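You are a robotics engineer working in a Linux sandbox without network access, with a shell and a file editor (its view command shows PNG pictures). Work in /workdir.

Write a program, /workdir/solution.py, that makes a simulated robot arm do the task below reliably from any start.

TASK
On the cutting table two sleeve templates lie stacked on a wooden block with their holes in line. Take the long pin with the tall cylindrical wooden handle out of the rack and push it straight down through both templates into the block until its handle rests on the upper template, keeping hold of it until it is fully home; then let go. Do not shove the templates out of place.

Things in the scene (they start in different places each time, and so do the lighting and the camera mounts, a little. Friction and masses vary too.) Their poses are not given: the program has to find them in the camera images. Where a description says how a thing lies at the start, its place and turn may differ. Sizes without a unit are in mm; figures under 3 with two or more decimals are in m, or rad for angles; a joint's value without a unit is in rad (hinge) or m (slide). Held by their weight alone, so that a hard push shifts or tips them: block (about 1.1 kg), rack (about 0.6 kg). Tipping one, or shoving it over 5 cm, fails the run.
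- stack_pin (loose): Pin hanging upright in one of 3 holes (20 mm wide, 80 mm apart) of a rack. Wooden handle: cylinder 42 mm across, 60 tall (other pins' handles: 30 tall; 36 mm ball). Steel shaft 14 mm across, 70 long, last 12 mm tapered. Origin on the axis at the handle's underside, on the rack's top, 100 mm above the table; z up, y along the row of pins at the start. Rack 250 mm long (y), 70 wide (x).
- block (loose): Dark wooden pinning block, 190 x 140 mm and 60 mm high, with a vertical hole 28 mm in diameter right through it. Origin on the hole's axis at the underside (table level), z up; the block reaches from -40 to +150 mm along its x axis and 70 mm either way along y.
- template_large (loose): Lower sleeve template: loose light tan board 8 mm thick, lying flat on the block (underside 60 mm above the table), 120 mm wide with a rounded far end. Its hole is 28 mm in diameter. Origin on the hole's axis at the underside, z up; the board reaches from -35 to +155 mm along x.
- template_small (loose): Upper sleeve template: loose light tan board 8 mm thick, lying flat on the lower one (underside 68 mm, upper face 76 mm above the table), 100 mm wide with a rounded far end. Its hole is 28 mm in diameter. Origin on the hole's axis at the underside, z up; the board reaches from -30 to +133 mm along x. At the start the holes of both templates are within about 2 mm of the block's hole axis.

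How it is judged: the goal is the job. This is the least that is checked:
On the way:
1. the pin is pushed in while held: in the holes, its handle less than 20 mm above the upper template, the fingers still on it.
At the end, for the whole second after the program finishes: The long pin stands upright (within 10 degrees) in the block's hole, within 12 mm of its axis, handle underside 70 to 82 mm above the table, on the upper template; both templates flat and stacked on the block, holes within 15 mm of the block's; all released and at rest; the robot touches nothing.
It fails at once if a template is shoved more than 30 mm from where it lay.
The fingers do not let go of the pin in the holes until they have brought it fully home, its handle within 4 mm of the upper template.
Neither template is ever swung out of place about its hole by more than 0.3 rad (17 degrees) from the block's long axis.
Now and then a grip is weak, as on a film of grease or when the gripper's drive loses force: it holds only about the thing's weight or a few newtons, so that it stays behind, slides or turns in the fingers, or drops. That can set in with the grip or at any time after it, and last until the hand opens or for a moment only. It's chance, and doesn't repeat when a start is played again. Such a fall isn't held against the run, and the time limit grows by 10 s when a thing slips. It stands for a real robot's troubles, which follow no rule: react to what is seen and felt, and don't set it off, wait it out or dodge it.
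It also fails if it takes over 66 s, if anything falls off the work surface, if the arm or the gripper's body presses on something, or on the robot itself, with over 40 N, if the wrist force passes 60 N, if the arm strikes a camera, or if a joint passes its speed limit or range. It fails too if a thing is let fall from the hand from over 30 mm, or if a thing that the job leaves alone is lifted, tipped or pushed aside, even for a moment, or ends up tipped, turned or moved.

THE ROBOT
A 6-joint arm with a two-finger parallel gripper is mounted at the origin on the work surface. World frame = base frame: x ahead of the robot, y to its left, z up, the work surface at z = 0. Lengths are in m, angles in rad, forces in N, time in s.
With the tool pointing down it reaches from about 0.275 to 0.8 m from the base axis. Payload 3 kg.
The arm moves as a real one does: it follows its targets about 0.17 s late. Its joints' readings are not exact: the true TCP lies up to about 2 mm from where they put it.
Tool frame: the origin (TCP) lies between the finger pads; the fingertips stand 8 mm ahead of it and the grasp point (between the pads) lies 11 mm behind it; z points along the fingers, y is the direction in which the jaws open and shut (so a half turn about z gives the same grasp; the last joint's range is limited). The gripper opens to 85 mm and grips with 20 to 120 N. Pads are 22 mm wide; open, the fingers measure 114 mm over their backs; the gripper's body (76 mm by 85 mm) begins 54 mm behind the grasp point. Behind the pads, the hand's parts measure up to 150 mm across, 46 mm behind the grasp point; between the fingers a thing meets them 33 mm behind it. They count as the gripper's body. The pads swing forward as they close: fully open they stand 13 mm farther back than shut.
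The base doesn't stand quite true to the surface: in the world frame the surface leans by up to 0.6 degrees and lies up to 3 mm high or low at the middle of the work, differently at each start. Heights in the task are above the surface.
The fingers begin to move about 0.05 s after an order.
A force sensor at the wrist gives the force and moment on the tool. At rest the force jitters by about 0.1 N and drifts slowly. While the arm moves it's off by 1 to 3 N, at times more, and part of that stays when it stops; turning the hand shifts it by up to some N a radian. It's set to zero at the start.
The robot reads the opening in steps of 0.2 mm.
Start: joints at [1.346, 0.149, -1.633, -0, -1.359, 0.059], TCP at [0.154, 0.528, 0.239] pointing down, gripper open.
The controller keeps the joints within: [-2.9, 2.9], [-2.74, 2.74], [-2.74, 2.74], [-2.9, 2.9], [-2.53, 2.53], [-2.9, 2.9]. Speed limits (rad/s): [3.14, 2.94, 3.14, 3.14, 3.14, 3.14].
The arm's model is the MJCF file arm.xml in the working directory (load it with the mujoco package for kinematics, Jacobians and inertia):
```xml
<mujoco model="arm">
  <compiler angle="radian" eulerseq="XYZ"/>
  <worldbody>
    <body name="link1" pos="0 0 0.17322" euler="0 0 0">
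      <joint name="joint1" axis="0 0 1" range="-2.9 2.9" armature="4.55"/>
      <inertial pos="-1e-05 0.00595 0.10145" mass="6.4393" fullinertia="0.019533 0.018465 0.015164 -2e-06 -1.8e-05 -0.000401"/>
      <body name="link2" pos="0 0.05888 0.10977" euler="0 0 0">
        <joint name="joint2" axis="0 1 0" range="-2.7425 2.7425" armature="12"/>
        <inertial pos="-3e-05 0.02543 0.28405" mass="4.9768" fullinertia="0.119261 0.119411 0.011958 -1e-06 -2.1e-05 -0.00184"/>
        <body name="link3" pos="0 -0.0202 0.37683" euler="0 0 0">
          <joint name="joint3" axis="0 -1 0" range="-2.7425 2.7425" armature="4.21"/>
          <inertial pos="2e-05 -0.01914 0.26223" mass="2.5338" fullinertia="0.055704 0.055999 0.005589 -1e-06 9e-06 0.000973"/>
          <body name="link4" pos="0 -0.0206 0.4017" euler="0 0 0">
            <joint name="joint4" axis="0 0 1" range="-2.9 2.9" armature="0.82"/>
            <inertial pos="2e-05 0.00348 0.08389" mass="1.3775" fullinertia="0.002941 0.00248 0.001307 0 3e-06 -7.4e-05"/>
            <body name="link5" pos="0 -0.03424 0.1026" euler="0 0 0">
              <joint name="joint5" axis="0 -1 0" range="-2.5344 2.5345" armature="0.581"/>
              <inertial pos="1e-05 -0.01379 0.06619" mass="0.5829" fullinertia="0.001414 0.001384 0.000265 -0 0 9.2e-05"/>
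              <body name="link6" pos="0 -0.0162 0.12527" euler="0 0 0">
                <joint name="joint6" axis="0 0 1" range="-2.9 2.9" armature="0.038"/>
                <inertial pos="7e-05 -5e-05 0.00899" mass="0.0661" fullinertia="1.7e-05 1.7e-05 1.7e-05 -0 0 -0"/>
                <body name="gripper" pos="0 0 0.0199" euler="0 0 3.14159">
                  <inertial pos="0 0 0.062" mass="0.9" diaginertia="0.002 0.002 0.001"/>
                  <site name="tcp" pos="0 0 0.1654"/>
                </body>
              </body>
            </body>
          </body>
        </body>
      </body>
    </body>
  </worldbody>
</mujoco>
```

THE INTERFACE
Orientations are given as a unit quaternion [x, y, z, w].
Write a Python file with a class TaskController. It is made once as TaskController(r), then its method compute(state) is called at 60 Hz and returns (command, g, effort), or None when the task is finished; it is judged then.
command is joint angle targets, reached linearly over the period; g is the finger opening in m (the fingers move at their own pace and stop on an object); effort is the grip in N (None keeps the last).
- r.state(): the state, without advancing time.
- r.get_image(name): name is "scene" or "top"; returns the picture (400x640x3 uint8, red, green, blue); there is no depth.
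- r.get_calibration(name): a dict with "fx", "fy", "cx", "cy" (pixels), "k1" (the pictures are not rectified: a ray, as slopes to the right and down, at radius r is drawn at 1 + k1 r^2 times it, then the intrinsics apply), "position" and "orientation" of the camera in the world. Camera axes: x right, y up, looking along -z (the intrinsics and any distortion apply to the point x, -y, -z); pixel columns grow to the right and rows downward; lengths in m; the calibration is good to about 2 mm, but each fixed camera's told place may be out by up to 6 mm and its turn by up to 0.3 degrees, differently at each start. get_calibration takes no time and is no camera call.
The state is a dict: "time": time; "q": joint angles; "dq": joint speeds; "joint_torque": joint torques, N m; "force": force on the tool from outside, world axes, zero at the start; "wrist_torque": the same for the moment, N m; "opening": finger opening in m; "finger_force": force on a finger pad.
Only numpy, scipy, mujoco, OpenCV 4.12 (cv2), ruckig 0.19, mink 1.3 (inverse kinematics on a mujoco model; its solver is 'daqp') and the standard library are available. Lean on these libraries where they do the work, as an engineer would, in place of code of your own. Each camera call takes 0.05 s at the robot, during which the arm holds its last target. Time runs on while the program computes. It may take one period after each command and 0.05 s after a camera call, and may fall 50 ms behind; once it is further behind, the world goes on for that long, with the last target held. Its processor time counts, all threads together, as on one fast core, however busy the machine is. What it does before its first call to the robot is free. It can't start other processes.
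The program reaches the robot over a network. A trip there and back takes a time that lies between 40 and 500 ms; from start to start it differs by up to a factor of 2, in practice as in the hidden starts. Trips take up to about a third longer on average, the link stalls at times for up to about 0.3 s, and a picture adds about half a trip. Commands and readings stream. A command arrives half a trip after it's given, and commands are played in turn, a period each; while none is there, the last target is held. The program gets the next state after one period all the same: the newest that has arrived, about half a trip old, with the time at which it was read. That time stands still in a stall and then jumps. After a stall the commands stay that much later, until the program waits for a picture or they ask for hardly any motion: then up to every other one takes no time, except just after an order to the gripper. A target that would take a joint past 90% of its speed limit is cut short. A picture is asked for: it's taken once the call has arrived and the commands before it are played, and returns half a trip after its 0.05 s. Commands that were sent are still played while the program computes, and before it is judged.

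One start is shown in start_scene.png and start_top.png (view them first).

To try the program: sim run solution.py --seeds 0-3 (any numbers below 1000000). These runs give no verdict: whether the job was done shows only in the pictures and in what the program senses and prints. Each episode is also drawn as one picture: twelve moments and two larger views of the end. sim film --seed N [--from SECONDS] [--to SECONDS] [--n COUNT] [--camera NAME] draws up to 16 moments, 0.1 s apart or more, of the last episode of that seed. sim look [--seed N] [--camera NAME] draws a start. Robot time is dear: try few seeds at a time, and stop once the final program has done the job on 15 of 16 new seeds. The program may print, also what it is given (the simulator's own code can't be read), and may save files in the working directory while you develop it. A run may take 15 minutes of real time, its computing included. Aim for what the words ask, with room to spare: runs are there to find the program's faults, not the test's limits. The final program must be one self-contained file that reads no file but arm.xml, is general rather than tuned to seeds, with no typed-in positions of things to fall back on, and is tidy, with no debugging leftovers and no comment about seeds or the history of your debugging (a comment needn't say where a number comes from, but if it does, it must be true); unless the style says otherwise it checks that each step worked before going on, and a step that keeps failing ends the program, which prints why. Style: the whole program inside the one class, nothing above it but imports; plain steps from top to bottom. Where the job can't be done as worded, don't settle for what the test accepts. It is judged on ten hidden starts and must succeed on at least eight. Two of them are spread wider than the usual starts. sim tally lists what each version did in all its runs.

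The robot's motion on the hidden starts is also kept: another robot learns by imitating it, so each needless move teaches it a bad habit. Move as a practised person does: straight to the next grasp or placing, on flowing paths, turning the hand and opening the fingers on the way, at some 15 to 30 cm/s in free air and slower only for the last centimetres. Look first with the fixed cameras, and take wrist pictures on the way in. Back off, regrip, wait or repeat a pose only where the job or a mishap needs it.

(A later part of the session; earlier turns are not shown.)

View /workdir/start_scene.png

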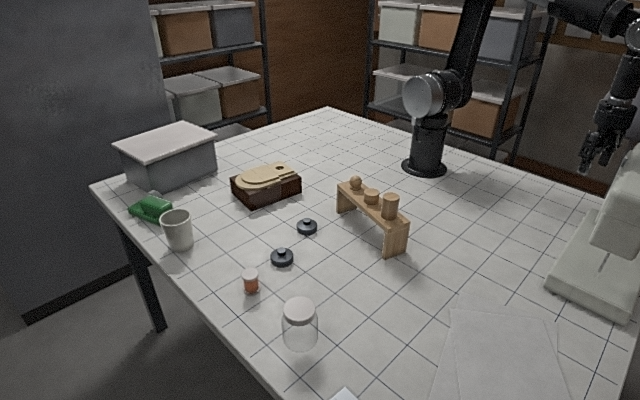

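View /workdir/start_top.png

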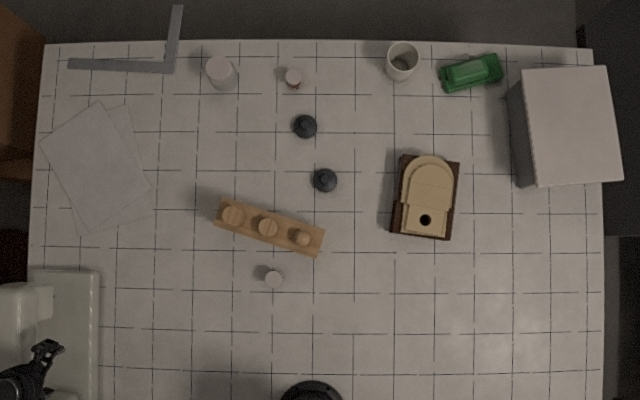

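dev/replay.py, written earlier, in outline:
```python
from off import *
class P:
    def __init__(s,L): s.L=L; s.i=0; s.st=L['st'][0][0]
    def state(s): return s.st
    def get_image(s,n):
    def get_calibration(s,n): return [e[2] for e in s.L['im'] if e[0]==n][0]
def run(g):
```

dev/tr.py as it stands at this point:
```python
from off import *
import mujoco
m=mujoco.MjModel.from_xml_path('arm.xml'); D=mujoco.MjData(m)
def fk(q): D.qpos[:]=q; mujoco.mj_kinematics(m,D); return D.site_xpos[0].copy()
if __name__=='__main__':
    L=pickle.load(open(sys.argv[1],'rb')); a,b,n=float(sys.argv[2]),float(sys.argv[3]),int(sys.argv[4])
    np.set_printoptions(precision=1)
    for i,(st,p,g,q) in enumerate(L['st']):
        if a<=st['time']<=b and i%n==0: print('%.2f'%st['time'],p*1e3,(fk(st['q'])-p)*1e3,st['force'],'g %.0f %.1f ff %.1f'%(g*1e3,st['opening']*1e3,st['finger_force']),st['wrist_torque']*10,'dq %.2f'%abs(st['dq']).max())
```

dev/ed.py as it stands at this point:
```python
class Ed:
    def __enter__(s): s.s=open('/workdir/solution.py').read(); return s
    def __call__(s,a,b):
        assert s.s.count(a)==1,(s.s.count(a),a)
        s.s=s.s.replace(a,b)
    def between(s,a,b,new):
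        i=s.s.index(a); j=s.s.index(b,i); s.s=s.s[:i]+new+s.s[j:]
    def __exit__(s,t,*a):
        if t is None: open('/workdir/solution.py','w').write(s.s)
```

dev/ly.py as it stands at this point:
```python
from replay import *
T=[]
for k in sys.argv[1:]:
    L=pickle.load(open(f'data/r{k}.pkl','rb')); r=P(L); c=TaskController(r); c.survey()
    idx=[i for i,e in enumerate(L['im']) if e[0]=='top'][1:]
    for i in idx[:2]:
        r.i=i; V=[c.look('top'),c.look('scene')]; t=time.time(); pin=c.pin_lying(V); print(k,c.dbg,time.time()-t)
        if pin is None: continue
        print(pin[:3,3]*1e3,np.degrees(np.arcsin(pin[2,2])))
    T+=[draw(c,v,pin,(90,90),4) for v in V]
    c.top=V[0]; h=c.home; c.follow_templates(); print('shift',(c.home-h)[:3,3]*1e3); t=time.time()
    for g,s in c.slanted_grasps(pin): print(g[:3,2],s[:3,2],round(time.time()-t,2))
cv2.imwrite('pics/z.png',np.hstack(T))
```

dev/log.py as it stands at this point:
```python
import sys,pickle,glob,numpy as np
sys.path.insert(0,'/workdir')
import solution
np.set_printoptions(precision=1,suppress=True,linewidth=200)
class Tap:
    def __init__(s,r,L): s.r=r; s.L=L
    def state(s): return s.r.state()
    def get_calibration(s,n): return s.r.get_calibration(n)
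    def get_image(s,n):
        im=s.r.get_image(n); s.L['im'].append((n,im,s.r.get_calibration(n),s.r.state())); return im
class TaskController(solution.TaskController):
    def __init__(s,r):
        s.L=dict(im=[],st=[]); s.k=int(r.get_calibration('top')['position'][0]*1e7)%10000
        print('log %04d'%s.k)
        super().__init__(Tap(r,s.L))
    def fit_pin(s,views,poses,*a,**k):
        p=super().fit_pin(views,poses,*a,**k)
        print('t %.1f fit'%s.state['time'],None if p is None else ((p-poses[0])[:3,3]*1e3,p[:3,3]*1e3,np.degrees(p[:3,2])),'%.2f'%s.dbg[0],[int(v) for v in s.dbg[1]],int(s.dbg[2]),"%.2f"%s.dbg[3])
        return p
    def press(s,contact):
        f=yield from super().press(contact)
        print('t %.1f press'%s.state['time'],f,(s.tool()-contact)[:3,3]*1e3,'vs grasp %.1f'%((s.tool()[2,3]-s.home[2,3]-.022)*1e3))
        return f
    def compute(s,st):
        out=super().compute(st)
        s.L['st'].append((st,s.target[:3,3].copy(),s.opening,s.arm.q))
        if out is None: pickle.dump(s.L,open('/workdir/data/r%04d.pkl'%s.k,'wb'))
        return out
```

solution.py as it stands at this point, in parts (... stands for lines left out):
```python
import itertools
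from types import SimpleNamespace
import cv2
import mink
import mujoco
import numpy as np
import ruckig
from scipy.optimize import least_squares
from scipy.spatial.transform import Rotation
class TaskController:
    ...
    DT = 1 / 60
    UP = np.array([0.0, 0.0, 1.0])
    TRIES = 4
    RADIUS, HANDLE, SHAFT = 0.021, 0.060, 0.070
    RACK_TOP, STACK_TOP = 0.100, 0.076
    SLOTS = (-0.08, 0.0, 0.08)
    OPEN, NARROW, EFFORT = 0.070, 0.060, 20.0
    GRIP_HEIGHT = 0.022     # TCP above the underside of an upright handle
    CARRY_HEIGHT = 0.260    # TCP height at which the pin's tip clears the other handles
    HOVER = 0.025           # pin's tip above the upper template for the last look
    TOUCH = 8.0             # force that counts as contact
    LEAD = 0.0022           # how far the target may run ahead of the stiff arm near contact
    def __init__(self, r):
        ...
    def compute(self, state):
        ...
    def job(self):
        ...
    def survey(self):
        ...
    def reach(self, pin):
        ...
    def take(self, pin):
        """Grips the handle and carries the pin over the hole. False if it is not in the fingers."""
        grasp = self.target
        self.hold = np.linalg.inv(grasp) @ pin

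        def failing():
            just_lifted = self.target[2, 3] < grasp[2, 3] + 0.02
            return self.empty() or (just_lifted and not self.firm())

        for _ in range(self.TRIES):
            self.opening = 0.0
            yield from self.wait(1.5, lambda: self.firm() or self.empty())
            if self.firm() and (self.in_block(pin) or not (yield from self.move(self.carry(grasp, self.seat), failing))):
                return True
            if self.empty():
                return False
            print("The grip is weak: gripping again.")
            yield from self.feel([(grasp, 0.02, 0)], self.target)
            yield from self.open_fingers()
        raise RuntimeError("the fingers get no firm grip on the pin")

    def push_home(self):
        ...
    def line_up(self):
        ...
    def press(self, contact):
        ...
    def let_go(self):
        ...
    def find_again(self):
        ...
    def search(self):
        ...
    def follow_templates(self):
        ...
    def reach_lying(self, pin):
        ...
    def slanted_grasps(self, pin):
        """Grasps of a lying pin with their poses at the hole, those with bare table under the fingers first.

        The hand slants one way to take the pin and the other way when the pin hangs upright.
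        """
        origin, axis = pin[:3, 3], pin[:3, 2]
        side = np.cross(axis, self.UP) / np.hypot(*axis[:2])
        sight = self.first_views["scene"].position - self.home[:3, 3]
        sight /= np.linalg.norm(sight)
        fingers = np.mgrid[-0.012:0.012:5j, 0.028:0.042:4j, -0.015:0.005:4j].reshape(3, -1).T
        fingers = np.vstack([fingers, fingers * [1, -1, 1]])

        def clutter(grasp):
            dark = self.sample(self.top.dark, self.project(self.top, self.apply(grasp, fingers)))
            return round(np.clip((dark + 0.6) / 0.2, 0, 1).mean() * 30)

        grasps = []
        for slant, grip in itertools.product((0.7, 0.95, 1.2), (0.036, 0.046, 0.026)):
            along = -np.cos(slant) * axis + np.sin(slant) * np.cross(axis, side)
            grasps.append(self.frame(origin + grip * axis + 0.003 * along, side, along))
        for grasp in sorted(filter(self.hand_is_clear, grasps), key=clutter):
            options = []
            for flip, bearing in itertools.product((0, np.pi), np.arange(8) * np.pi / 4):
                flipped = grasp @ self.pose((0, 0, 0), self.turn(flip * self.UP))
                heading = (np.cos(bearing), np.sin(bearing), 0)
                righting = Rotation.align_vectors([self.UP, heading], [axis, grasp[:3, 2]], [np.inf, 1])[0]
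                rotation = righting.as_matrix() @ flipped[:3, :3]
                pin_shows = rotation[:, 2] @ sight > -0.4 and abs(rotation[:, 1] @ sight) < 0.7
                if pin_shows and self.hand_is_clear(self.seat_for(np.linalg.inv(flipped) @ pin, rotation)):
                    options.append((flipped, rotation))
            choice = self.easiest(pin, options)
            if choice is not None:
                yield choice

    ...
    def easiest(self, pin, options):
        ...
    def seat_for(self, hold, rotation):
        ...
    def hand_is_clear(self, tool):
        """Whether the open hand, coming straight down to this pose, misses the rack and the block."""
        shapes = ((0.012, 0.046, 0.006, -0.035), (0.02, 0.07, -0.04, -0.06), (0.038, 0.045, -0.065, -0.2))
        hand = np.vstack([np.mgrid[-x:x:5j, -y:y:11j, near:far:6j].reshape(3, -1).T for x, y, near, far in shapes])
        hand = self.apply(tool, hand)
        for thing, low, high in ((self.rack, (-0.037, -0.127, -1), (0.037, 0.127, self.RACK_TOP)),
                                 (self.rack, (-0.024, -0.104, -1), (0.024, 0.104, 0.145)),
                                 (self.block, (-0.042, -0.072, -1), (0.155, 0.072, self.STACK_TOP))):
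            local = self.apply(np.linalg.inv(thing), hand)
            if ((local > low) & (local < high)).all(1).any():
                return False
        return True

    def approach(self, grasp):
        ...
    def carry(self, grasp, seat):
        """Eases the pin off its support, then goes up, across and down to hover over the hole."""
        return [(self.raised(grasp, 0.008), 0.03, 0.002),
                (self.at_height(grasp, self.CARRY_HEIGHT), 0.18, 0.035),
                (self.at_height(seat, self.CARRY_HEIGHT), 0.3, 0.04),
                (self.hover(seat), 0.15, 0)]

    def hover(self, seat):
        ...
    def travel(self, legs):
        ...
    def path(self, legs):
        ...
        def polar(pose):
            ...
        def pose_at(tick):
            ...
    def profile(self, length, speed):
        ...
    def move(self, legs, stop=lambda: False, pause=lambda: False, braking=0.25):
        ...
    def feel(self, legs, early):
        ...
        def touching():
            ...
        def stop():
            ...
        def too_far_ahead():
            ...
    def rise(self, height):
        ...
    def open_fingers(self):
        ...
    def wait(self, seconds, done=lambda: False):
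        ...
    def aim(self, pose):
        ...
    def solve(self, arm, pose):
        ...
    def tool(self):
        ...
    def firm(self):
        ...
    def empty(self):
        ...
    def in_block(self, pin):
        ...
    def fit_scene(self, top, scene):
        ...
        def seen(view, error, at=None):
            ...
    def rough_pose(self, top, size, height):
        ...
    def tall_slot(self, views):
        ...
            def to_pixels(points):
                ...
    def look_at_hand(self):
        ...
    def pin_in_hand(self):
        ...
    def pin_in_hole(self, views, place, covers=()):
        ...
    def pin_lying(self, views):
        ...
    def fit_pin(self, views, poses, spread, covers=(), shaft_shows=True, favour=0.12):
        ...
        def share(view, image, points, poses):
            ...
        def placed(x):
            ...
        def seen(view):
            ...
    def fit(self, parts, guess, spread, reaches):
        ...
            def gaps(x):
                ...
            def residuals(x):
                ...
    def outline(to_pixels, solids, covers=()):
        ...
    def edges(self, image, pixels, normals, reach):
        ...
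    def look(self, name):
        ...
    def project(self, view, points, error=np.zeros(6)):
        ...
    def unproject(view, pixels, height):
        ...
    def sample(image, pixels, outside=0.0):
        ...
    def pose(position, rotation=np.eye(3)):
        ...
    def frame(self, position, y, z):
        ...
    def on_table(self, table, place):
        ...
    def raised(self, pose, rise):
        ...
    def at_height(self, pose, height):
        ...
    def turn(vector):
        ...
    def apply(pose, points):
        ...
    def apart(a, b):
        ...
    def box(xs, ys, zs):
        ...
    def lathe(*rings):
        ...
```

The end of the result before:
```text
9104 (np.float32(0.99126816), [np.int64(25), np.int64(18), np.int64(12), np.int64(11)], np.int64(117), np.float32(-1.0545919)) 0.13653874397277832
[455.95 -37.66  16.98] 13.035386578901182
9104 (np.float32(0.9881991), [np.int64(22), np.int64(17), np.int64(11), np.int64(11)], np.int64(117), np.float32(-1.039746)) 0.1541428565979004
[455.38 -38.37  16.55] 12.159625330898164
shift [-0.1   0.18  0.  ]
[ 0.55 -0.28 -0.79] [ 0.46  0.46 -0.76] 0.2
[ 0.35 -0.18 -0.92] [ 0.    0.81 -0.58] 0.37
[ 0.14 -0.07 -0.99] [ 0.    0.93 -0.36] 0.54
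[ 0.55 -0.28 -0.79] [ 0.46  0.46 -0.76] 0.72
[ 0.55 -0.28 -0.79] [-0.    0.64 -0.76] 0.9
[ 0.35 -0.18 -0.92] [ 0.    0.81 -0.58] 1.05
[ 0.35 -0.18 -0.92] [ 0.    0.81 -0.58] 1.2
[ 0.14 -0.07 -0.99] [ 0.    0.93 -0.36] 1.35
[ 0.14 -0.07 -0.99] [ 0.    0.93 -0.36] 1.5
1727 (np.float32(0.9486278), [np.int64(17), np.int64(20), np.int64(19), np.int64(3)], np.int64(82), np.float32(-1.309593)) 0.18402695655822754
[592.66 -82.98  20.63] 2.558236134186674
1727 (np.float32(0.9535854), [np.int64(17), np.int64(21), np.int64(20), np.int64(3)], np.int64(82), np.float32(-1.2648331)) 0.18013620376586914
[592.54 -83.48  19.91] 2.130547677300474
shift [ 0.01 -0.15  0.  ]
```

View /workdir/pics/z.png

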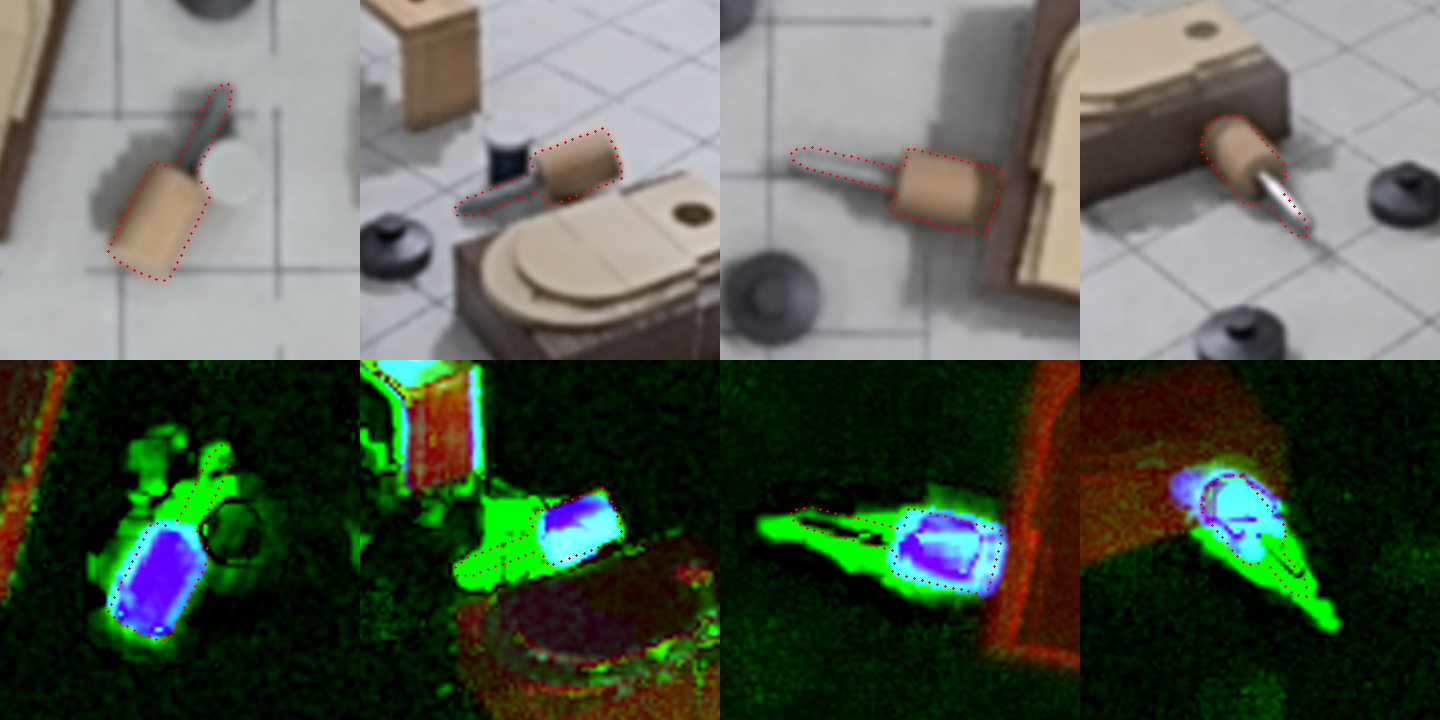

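```bash
cd /workdir; cat > dev/moved.py <<'E'
from replay import *
import os
fs=[f'data/r{k}.pkl' for k in sys.argv[1:]] or sorted(glob.glob('data/r*.pkl'),key=os.path.getmtime)
for f in fs:
    L=pickle.load(open(f,'rb')); r=P(L); c=TaskController(r); c.survey(); r.i=len(L['im'])-1; v=c.look('scene'); v0=c.first_views['scene']
    bench = [c.box((-0.035, 0.035), ys, (z, .1)) for ys, z in (((-0.125, 0.125), 0.087), ((-0.125, -0.115), 0), ((0.115, 0.125), 0))]
    handles = [c.lathe((0.022, 0.1), (0.022, 0.16)) + (0, y, 0) for y in c.SLOTS]
    brd=[np.vstack([c.lathe((.06,.06),(.06,.068))+(.095,0,0),c.box((.04,.05),(-.06,.06),(.06,.068))])]
    out=[]
    for T,sol,cov,ch in((c.rack,bench,handles,'warm'),(c.block,brd,[c.box((-.04,.05),(-.07,.07),(.06,.14))],'colour')):
        X=[c.fit([(lambda x,p:c.project(w,c.apply(T@c.pose((x[0],x[1],0),c.turn((0,0,x[2]))),p)),getattr(w,ch),sol,cov)],np.zeros(3),np.array([.02,.02,.2]),(4,2,2))[0] for w in(v0,v)]
        out.append((X[1]-X[0])*[1e3,1e3,57.3])
    S=L['st']; i=next(i for i,s in enumerate(S) if s[2]==0); F=np.array([s[0]['force'] for s in S[i:i+110]]); 
    print(f[-8:-4],'rack',out[0],'template',out[1],'lateral N at pick %.1f'%np.linalg.norm((F-F[:10].mean(0))[:,:2],axis=1).max())
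E
python dev/moved.py
```

```text
8907 rack [-2.33 -0.9   0.2 ] template [ 0.21  0.32 -0.01] lateral N at pick 3.7
3839 rack [-2.06  0.49 -0.05] template [ 0.34  1.4  -0.75] lateral N at pick 3.5
9202 rack [-1.08 -1.19  0.14] template [ 0.17 -2.23  2.31] lateral N at pick 2.5
7968 rack [-3.94  0.12  0.42] template [ 0.12  2.83 -1.77] lateral N at pick 4.1
2714 rack [-3.25 -0.06  0.99] template [-0.22  0.62 -0.32] lateral N at pick 3.6
5652 rack [-2.67  0.1  -0.55] template [ 0.49 -0.55  0.46] lateral N at pick 4.4
5544 rack [-2.98  0.72 -0.71] template [ 0.34  1.56 -0.87] lateral N at pick 4.4
2103 rack [-4.64  1.38 -1.01] template [-0.05 -0.18  0.1 ] lateral N at pick 3.9
1727 rack [-16.68  -1.37  -3.94] template [ 0.22 -5.02  1.85] lateral N at pick 4.9
9104 rack [-2.93 -0.1   0.67] template [ 1.68  6.29 -3.57] lateral N at pick 4.3
```

```bash
cd /workdir; cat > dev/lift.py <<'E'
from tr import *
np.set_printoptions(precision=1)
for k in sys.argv[1:]:
    S=pickle.load(open(f'data/r{k}.pkl','rb'))['st']; i=next(i for i,s in enumerate(S) if s[2]==0)
    g=S[i][1]; u=g[:2]/np.linalg.norm(g[:2]); P=np.array([fk(s[0]['q'])-g for s in S[i:i+130]]); F=np.array([s[0]['force'] for s in S[i:i+130]]); F-=F[:10].mean(0)
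    j=next(j for j in range(130) if S[i+j][0]['finger_force']>10)
    print(k,'r %.2f'%np.linalg.norm(g[:2])); s=slice(j,j+75,4)
    print(' z ',P[s,2]*1e3);print(' dr',P[s,:2]@u*1e3);print(' Fr',F[s,:2]@u); print(' Fz',F[s,2])
E
python dev/lift.py 8907 7968 2714 5544
```

```text
8907 r 0.59
 z  [ 0.7  0.7  0.8  0.7  0.7  0.7  0.7  0.7  0.7  0.8  0.8  1.2  4.7 14.6 22.2 39.  53.3 63.8 75.6]
 dr [ 0.4  0.4  0.4  0.4  0.4  0.4  0.4  0.4  0.4  0.3 -0.4 -2.  -3.8 -3.6 -2.8 -1.  -0.2 -0.1 -0.2]
 Fr [-1.4  0.4  0.4 -1.6 -1.6 -1.7 -1.6 -1.6 -1.8  1.8  1.8  1.2  1.3  0.   0.5  0.5  0.8  0.5  0.2]
 Fz [11.7  8.6  9.   9.8  9.9 10.  10.  10.   9.9  8.6  9.1 -2.8 -3.  -2.8 -2.5 -2.6 -2.2 -2.4 -2.2]
7968 r 0.52
 z  [ 0.7  0.7  0.7  0.7  0.7  0.7  0.7  0.7  0.7  0.7  0.7  0.7  0.7  0.7  1.7  5.9 15.7 25.9 38.4]
 dr [ 0.3  0.4  0.4  0.4  0.4  0.4  0.4  0.4  0.4  0.4  0.4  0.4  0.3 -0.8 -2.7 -4.1 -3.3 -2.1 -1. ]
 Fr [-4.1  0.  -0.1 -0.  -0.  -0.1 -0.1 -0.1 -0.1 -0.1 -0.1 -0.1  2.4  3.4  1.3  1.   0.5  0.3  0.7]
 Fz [ 9.3  6.4  6.6  6.5  6.5  6.6  6.4  6.4  6.5  6.4  6.5  6.5  5.   2.8 -2.8 -3.3 -2.9 -3.1 -2. ]
2714 r 0.63
 z  [ 0.8  0.8  0.8  0.8  0.8  0.8  0.8  0.8  0.8  0.8  0.8  0.8  1.   2.9 11.2 24.9 37.  50.4 62.8]
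 dr [ 0.4  0.4  0.4  0.4  0.4  0.4  0.4  0.4  0.4  0.4  0.3  0.  -1.5 -3.4 -3.9 -2.4 -1.1 -0.2  0.1]
 Fr [-1.7 -1.  -0.9 -0.9 -1.  -0.9 -1.  -1.  -0.9 -0.9  1.6  2.2  2.3  1.   0.2  0.  -0.3  0.9  0.3]
 Fz [ 8.3  7.2  7.6  7.6  7.7  7.7  7.6  7.6  7.6  7.5  6.7  6.8 -1.8 -2.9 -2.8 -2.7 -1.7 -0.8 -1.9]
5544 r 0.54
 z  [ 0.7  0.6  0.6  0.6  0.6  0.6  0.6  0.6  0.6  0.6  0.6  0.6  0.7  1.3  4.  12.2 24.5 32.3 46.3]
 dr [ 0.4  0.4  0.4  0.4  0.4  0.4  0.4  0.4  0.4  0.4  0.4  0.2 -0.6 -2.3 -3.9 -3.6 -2.2 -1.4 -0.5]
 Fr [ 2.9 -0.  -0.1 -0.2 -0.2 -0.  -0.  -0.1 -0.1 -0.  -0.1  1.4  3.3  1.3 -0.1 -0.   0.   0.3  0.2]
 Fz [ 0.7  5.7  6.   6.   6.   6.   6.   6.1  6.1  6.   6.   5.2  3.4 -2.2 -2.9 -2.  -2.9 -2.5 -2.5]
```

```bash
cd /workdir; python - <<'E'
import sys; sys.path.insert(0,'dev')
from ed import Ed
with Ed() as e:
    e('''        self.hold = np.linalg.inv(grasp) @ pin

''','''
''')
    e('''            self.opening = 0.0
            yield from self.wait(1.5, lambda: self.firm() or self.empty())
''','''            # Rising a little offsets the pads' forward swing and frees the joints before the lift.
            self.opening = 0.0
            yield from self.move([(self.raised(grasp, 0.003), 0.01, 0)])
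            yield from self.wait(1.2, lambda: self.firm() or self.empty())
            self.hold = np.linalg.inv(self.tool()) @ pin
''')
    e("(self.raised(grasp, 0.008), 0.03, 0.002)","(self.raised(grasp, 0.01), 0.03, 0.002)")
    e("(0.7, 0.95, 1.2)","(0.7, 0.95, 1.2, 1.35)")
    e("(0.038, 0.045, -0.065, -0.2))","(0.038, 0.043, -0.065, -0.16),\n                  (0.045, 0.045, -0.18, -0.36))")
    e('''                                 (self.block, (-0.042, -0.072, -1), (0.155, 0.072, self.STACK_TOP))):''','''                                 (self.block, (-0.042, -0.072, -1), (0.152, 0.072, 0.062)),
                                 (self.block, (-0.037, -0.06, -1), (0.157, 0.06, self.STACK_TOP))):''')
E
python dev/ly.py 1727 | tail -5; sim run dev/log.py --seeds 14-17; python dev/moved.py | tail -4; python dev/lift.py $(ls -t data/r*.pkl | head -2 | sed 's/[^0-9]//g')
```

```text
1727 (np.float32(0.9486278), [np.int64(17), np.int64(20), np.int64(19), np.int64(3)], np.int64(82), np.float32(-1.309593)) 0.21167922019958496
[592.66 -82.98  20.63] 2.558236134186674
1727 (np.float32(0.9535854), [np.int64(17), np.int64(21), np.int64(20), np.int64(3)], np.int64(82), np.float32(-1.2648331)) 0.18298864364624023
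[592.54 -83.48  19.91] 2.130547677300474
shift [ 0.01 -0.15  0.  ]
seed 14: ran (20.12 s, 0.24 s of it while the program computed)
  peaks (forces smoothed over 0.04 s; joint_speed as a share of its limit): {'wrist_N': 21.64, 'joint_speed': 0.26}
  printed:
    log 2436
    The grip is weak: gripping again.
    t 12.4 fit None 0.49 [14, 17] 0 0.07
    t 15.1 press False [-0.  0. -5.] vs grasp 65.0
    t 17.1 press True [0.1 0.  0.7] vs grasp 0.7
    t 18.7 fit (array([-1.5,  0.7, -0.2]), array([ 460. , -136.9,   75.6]), array([-0.1,  0.1, 57.3])) 0.76 [28] 0 0.17
    The pin is home.
seed 15: ran (17.67 s, 0.21 s of it while the program computed)
  peaks (forces smoothed over 0.04 s; joint_speed as a share of its limit): {'wrist_N': 7.39, 'joint_speed': 0.16}
  printed:
    log 0002
    t 9.9 fit (array([-0.2,  0.2,  3.2]), array([465.3, 178. , 174. ]), array([ 0. , -0.8, 57.3])) 0.70 [18, 17] 0 0.10
    t 13.8 press False [ 0.  -0.2 -5. ] vs grasp -7.3
    t 14.5 fit (array([-0.1, -0.4,  0.5]), array([465.2, 177.5,  76.4]), array([ 0. , -0.4, 57.3])) 0.68 [8] 0 0.14
    t 16.2 fit (array([-1.4, -0.4,  0.9]), array([464. , 177.5,  76.8]), array([ 0. , -0.3, 57.3])) 0.99 [35] 0 0.10
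    The pin is home.
seed 16: ran (17.39 s, 0.23 s of it while the program computed)
  peaks (forces smoothed over 0.04 s; joint_speed as a share of its limit): {'wrist_N': 9.7, 'joint_speed': 0.3}
  printed:
    log 2138
    The grip is weak: gripping again.
    t 12.4 fit (array([-0.7,  0.9,  2.7]), array([ 531.9, -184.6,  172.6]), array([-0.2,  0.9, 57.3])) 0.77 [16, 17] 0 0.09
    t 14.4 press True [-0.1  0.   3.8] vs grasp 1.2
    t 16.0 fit (array([-0.1, -1.3,  1. ]), array([ 532.1, -186.6,   75.5]), array([ 0.1,  0. , 57.3])) 0.97 [28] 0 0.18
    The pin is home.
seed 17: ran (15.16 s, 0.26 s of it while the program computed)
  peaks (forces smoothed over 0.04 s; joint_speed as a share of its limit): {'wrist_N': 37.6, 'joint_speed': 0.17}
  printed:
    log 0927
    t 10.1 fit (array([-0.5,  0.8,  3.1]), array([633.5, 170.5, 173.8]), array([-0.1, -0.2, 57.3])) 0.71 [13, 20] 0 0.09
    t 11.8 press True [-0.3  0.9  6.6] vs grasp 4.4
    t 12.3 fit (array([-1.7, -1.2,  2.3]), array([632.2, 168.6,  78. ]), array([-0.1, -0. , 57.3])) 0.72 [12] 0 0.13
    t 13.8 fit (array([-1.8, -1.2,  1.5]), array([632.1, 168.6,  77.2]), array([-0. , -0.1, 57.3])) 0.99 [37] 0 0.11
    The pin is home.
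seed 14 drawn, picture: /workdir/pics/film_45_14.png
seed 15 drawn, picture: /workdir/pics/film_45_15.png
seed 16 drawn, picture: /workdir/pics/film_45_16.png
seed 17 drawn, picture: /workdir/pics/film_45_17.png
4 run
0927 rack [-1.81  1.9  -0.63] template [ 0.29  0.99 -0.48] lateral N at pick 3.6
2138 rack [-3.56 -0.15  0.16] template [-0.41 -3.75  2.04] lateral N at pick 2.8
2436 rack [-3.37 -0.    0.29] template [ 0.93 -0.09 -0.05] lateral N at pick 3.4
0002 rack [-3.5   0.48 -0.72] template [ 0.31  1.64 -0.93] lateral N at pick 3.3
0002 r 0.64
 z  [ 0.9  0.9  0.9  0.9  0.9  0.9  0.9  0.9  0.9  0.9  0.9  1.   1.6  1.6  1.6  1.6 40.9 48.2 52.1]
 dr [ 0.2  0.2  0.2  0.2  0.2  0.2  0.2  0.2  0.2  0.2 -0.1 -1.2 -2.6 -2.6 -2.6 -2.6 -0.5  0.6  0.8]
 Fr [-2.6  0.2  0.4  0.3  0.3  0.4  0.4  0.4  0.3  1.5  2.9  2.3  0.5  0.5  0.5  0.5 -0.9 -0.1 -0.2]
 Fz [ 5.6  6.6  6.9  6.8  7.   6.9  6.8  7.   7.   6.3  6.   0.9 -3.  -3.  -3.  -3.  -0.9 -0.4 -1.5]
2436 r 0.59
 z  [ 0.9  0.9  0.9  0.8  0.8  0.8  0.8  0.8  0.9  1.9  3.8  6.5  9.1 11.  12.  12.1 12.1 12.1 12.1]
 dr [ 0.1  0.1  0.1  0.   0.   0.   0.  -0.2 -1.2 -2.2 -2.7 -2.3 -1.8 -1.1 -0.6 -0.5 -0.5 -0.5 -0.5]
 Fr [-2.1  0.7  0.7  0.4  0.2  0.3  0.3  0.3  1.7  1.9  1.5 -0.1 -0.3 -0.5 -0.1 -0.1 -0.2 -0.2 -0.7]
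 Fz [11.   7.9  7.8  2.1  0.3 -0.  -0.2  0.1 -0.5 -0.4 -0.9 -0.6 -0.2 -0.3 -0.1 -0.2 -0.1 -0.  -0.2]
```

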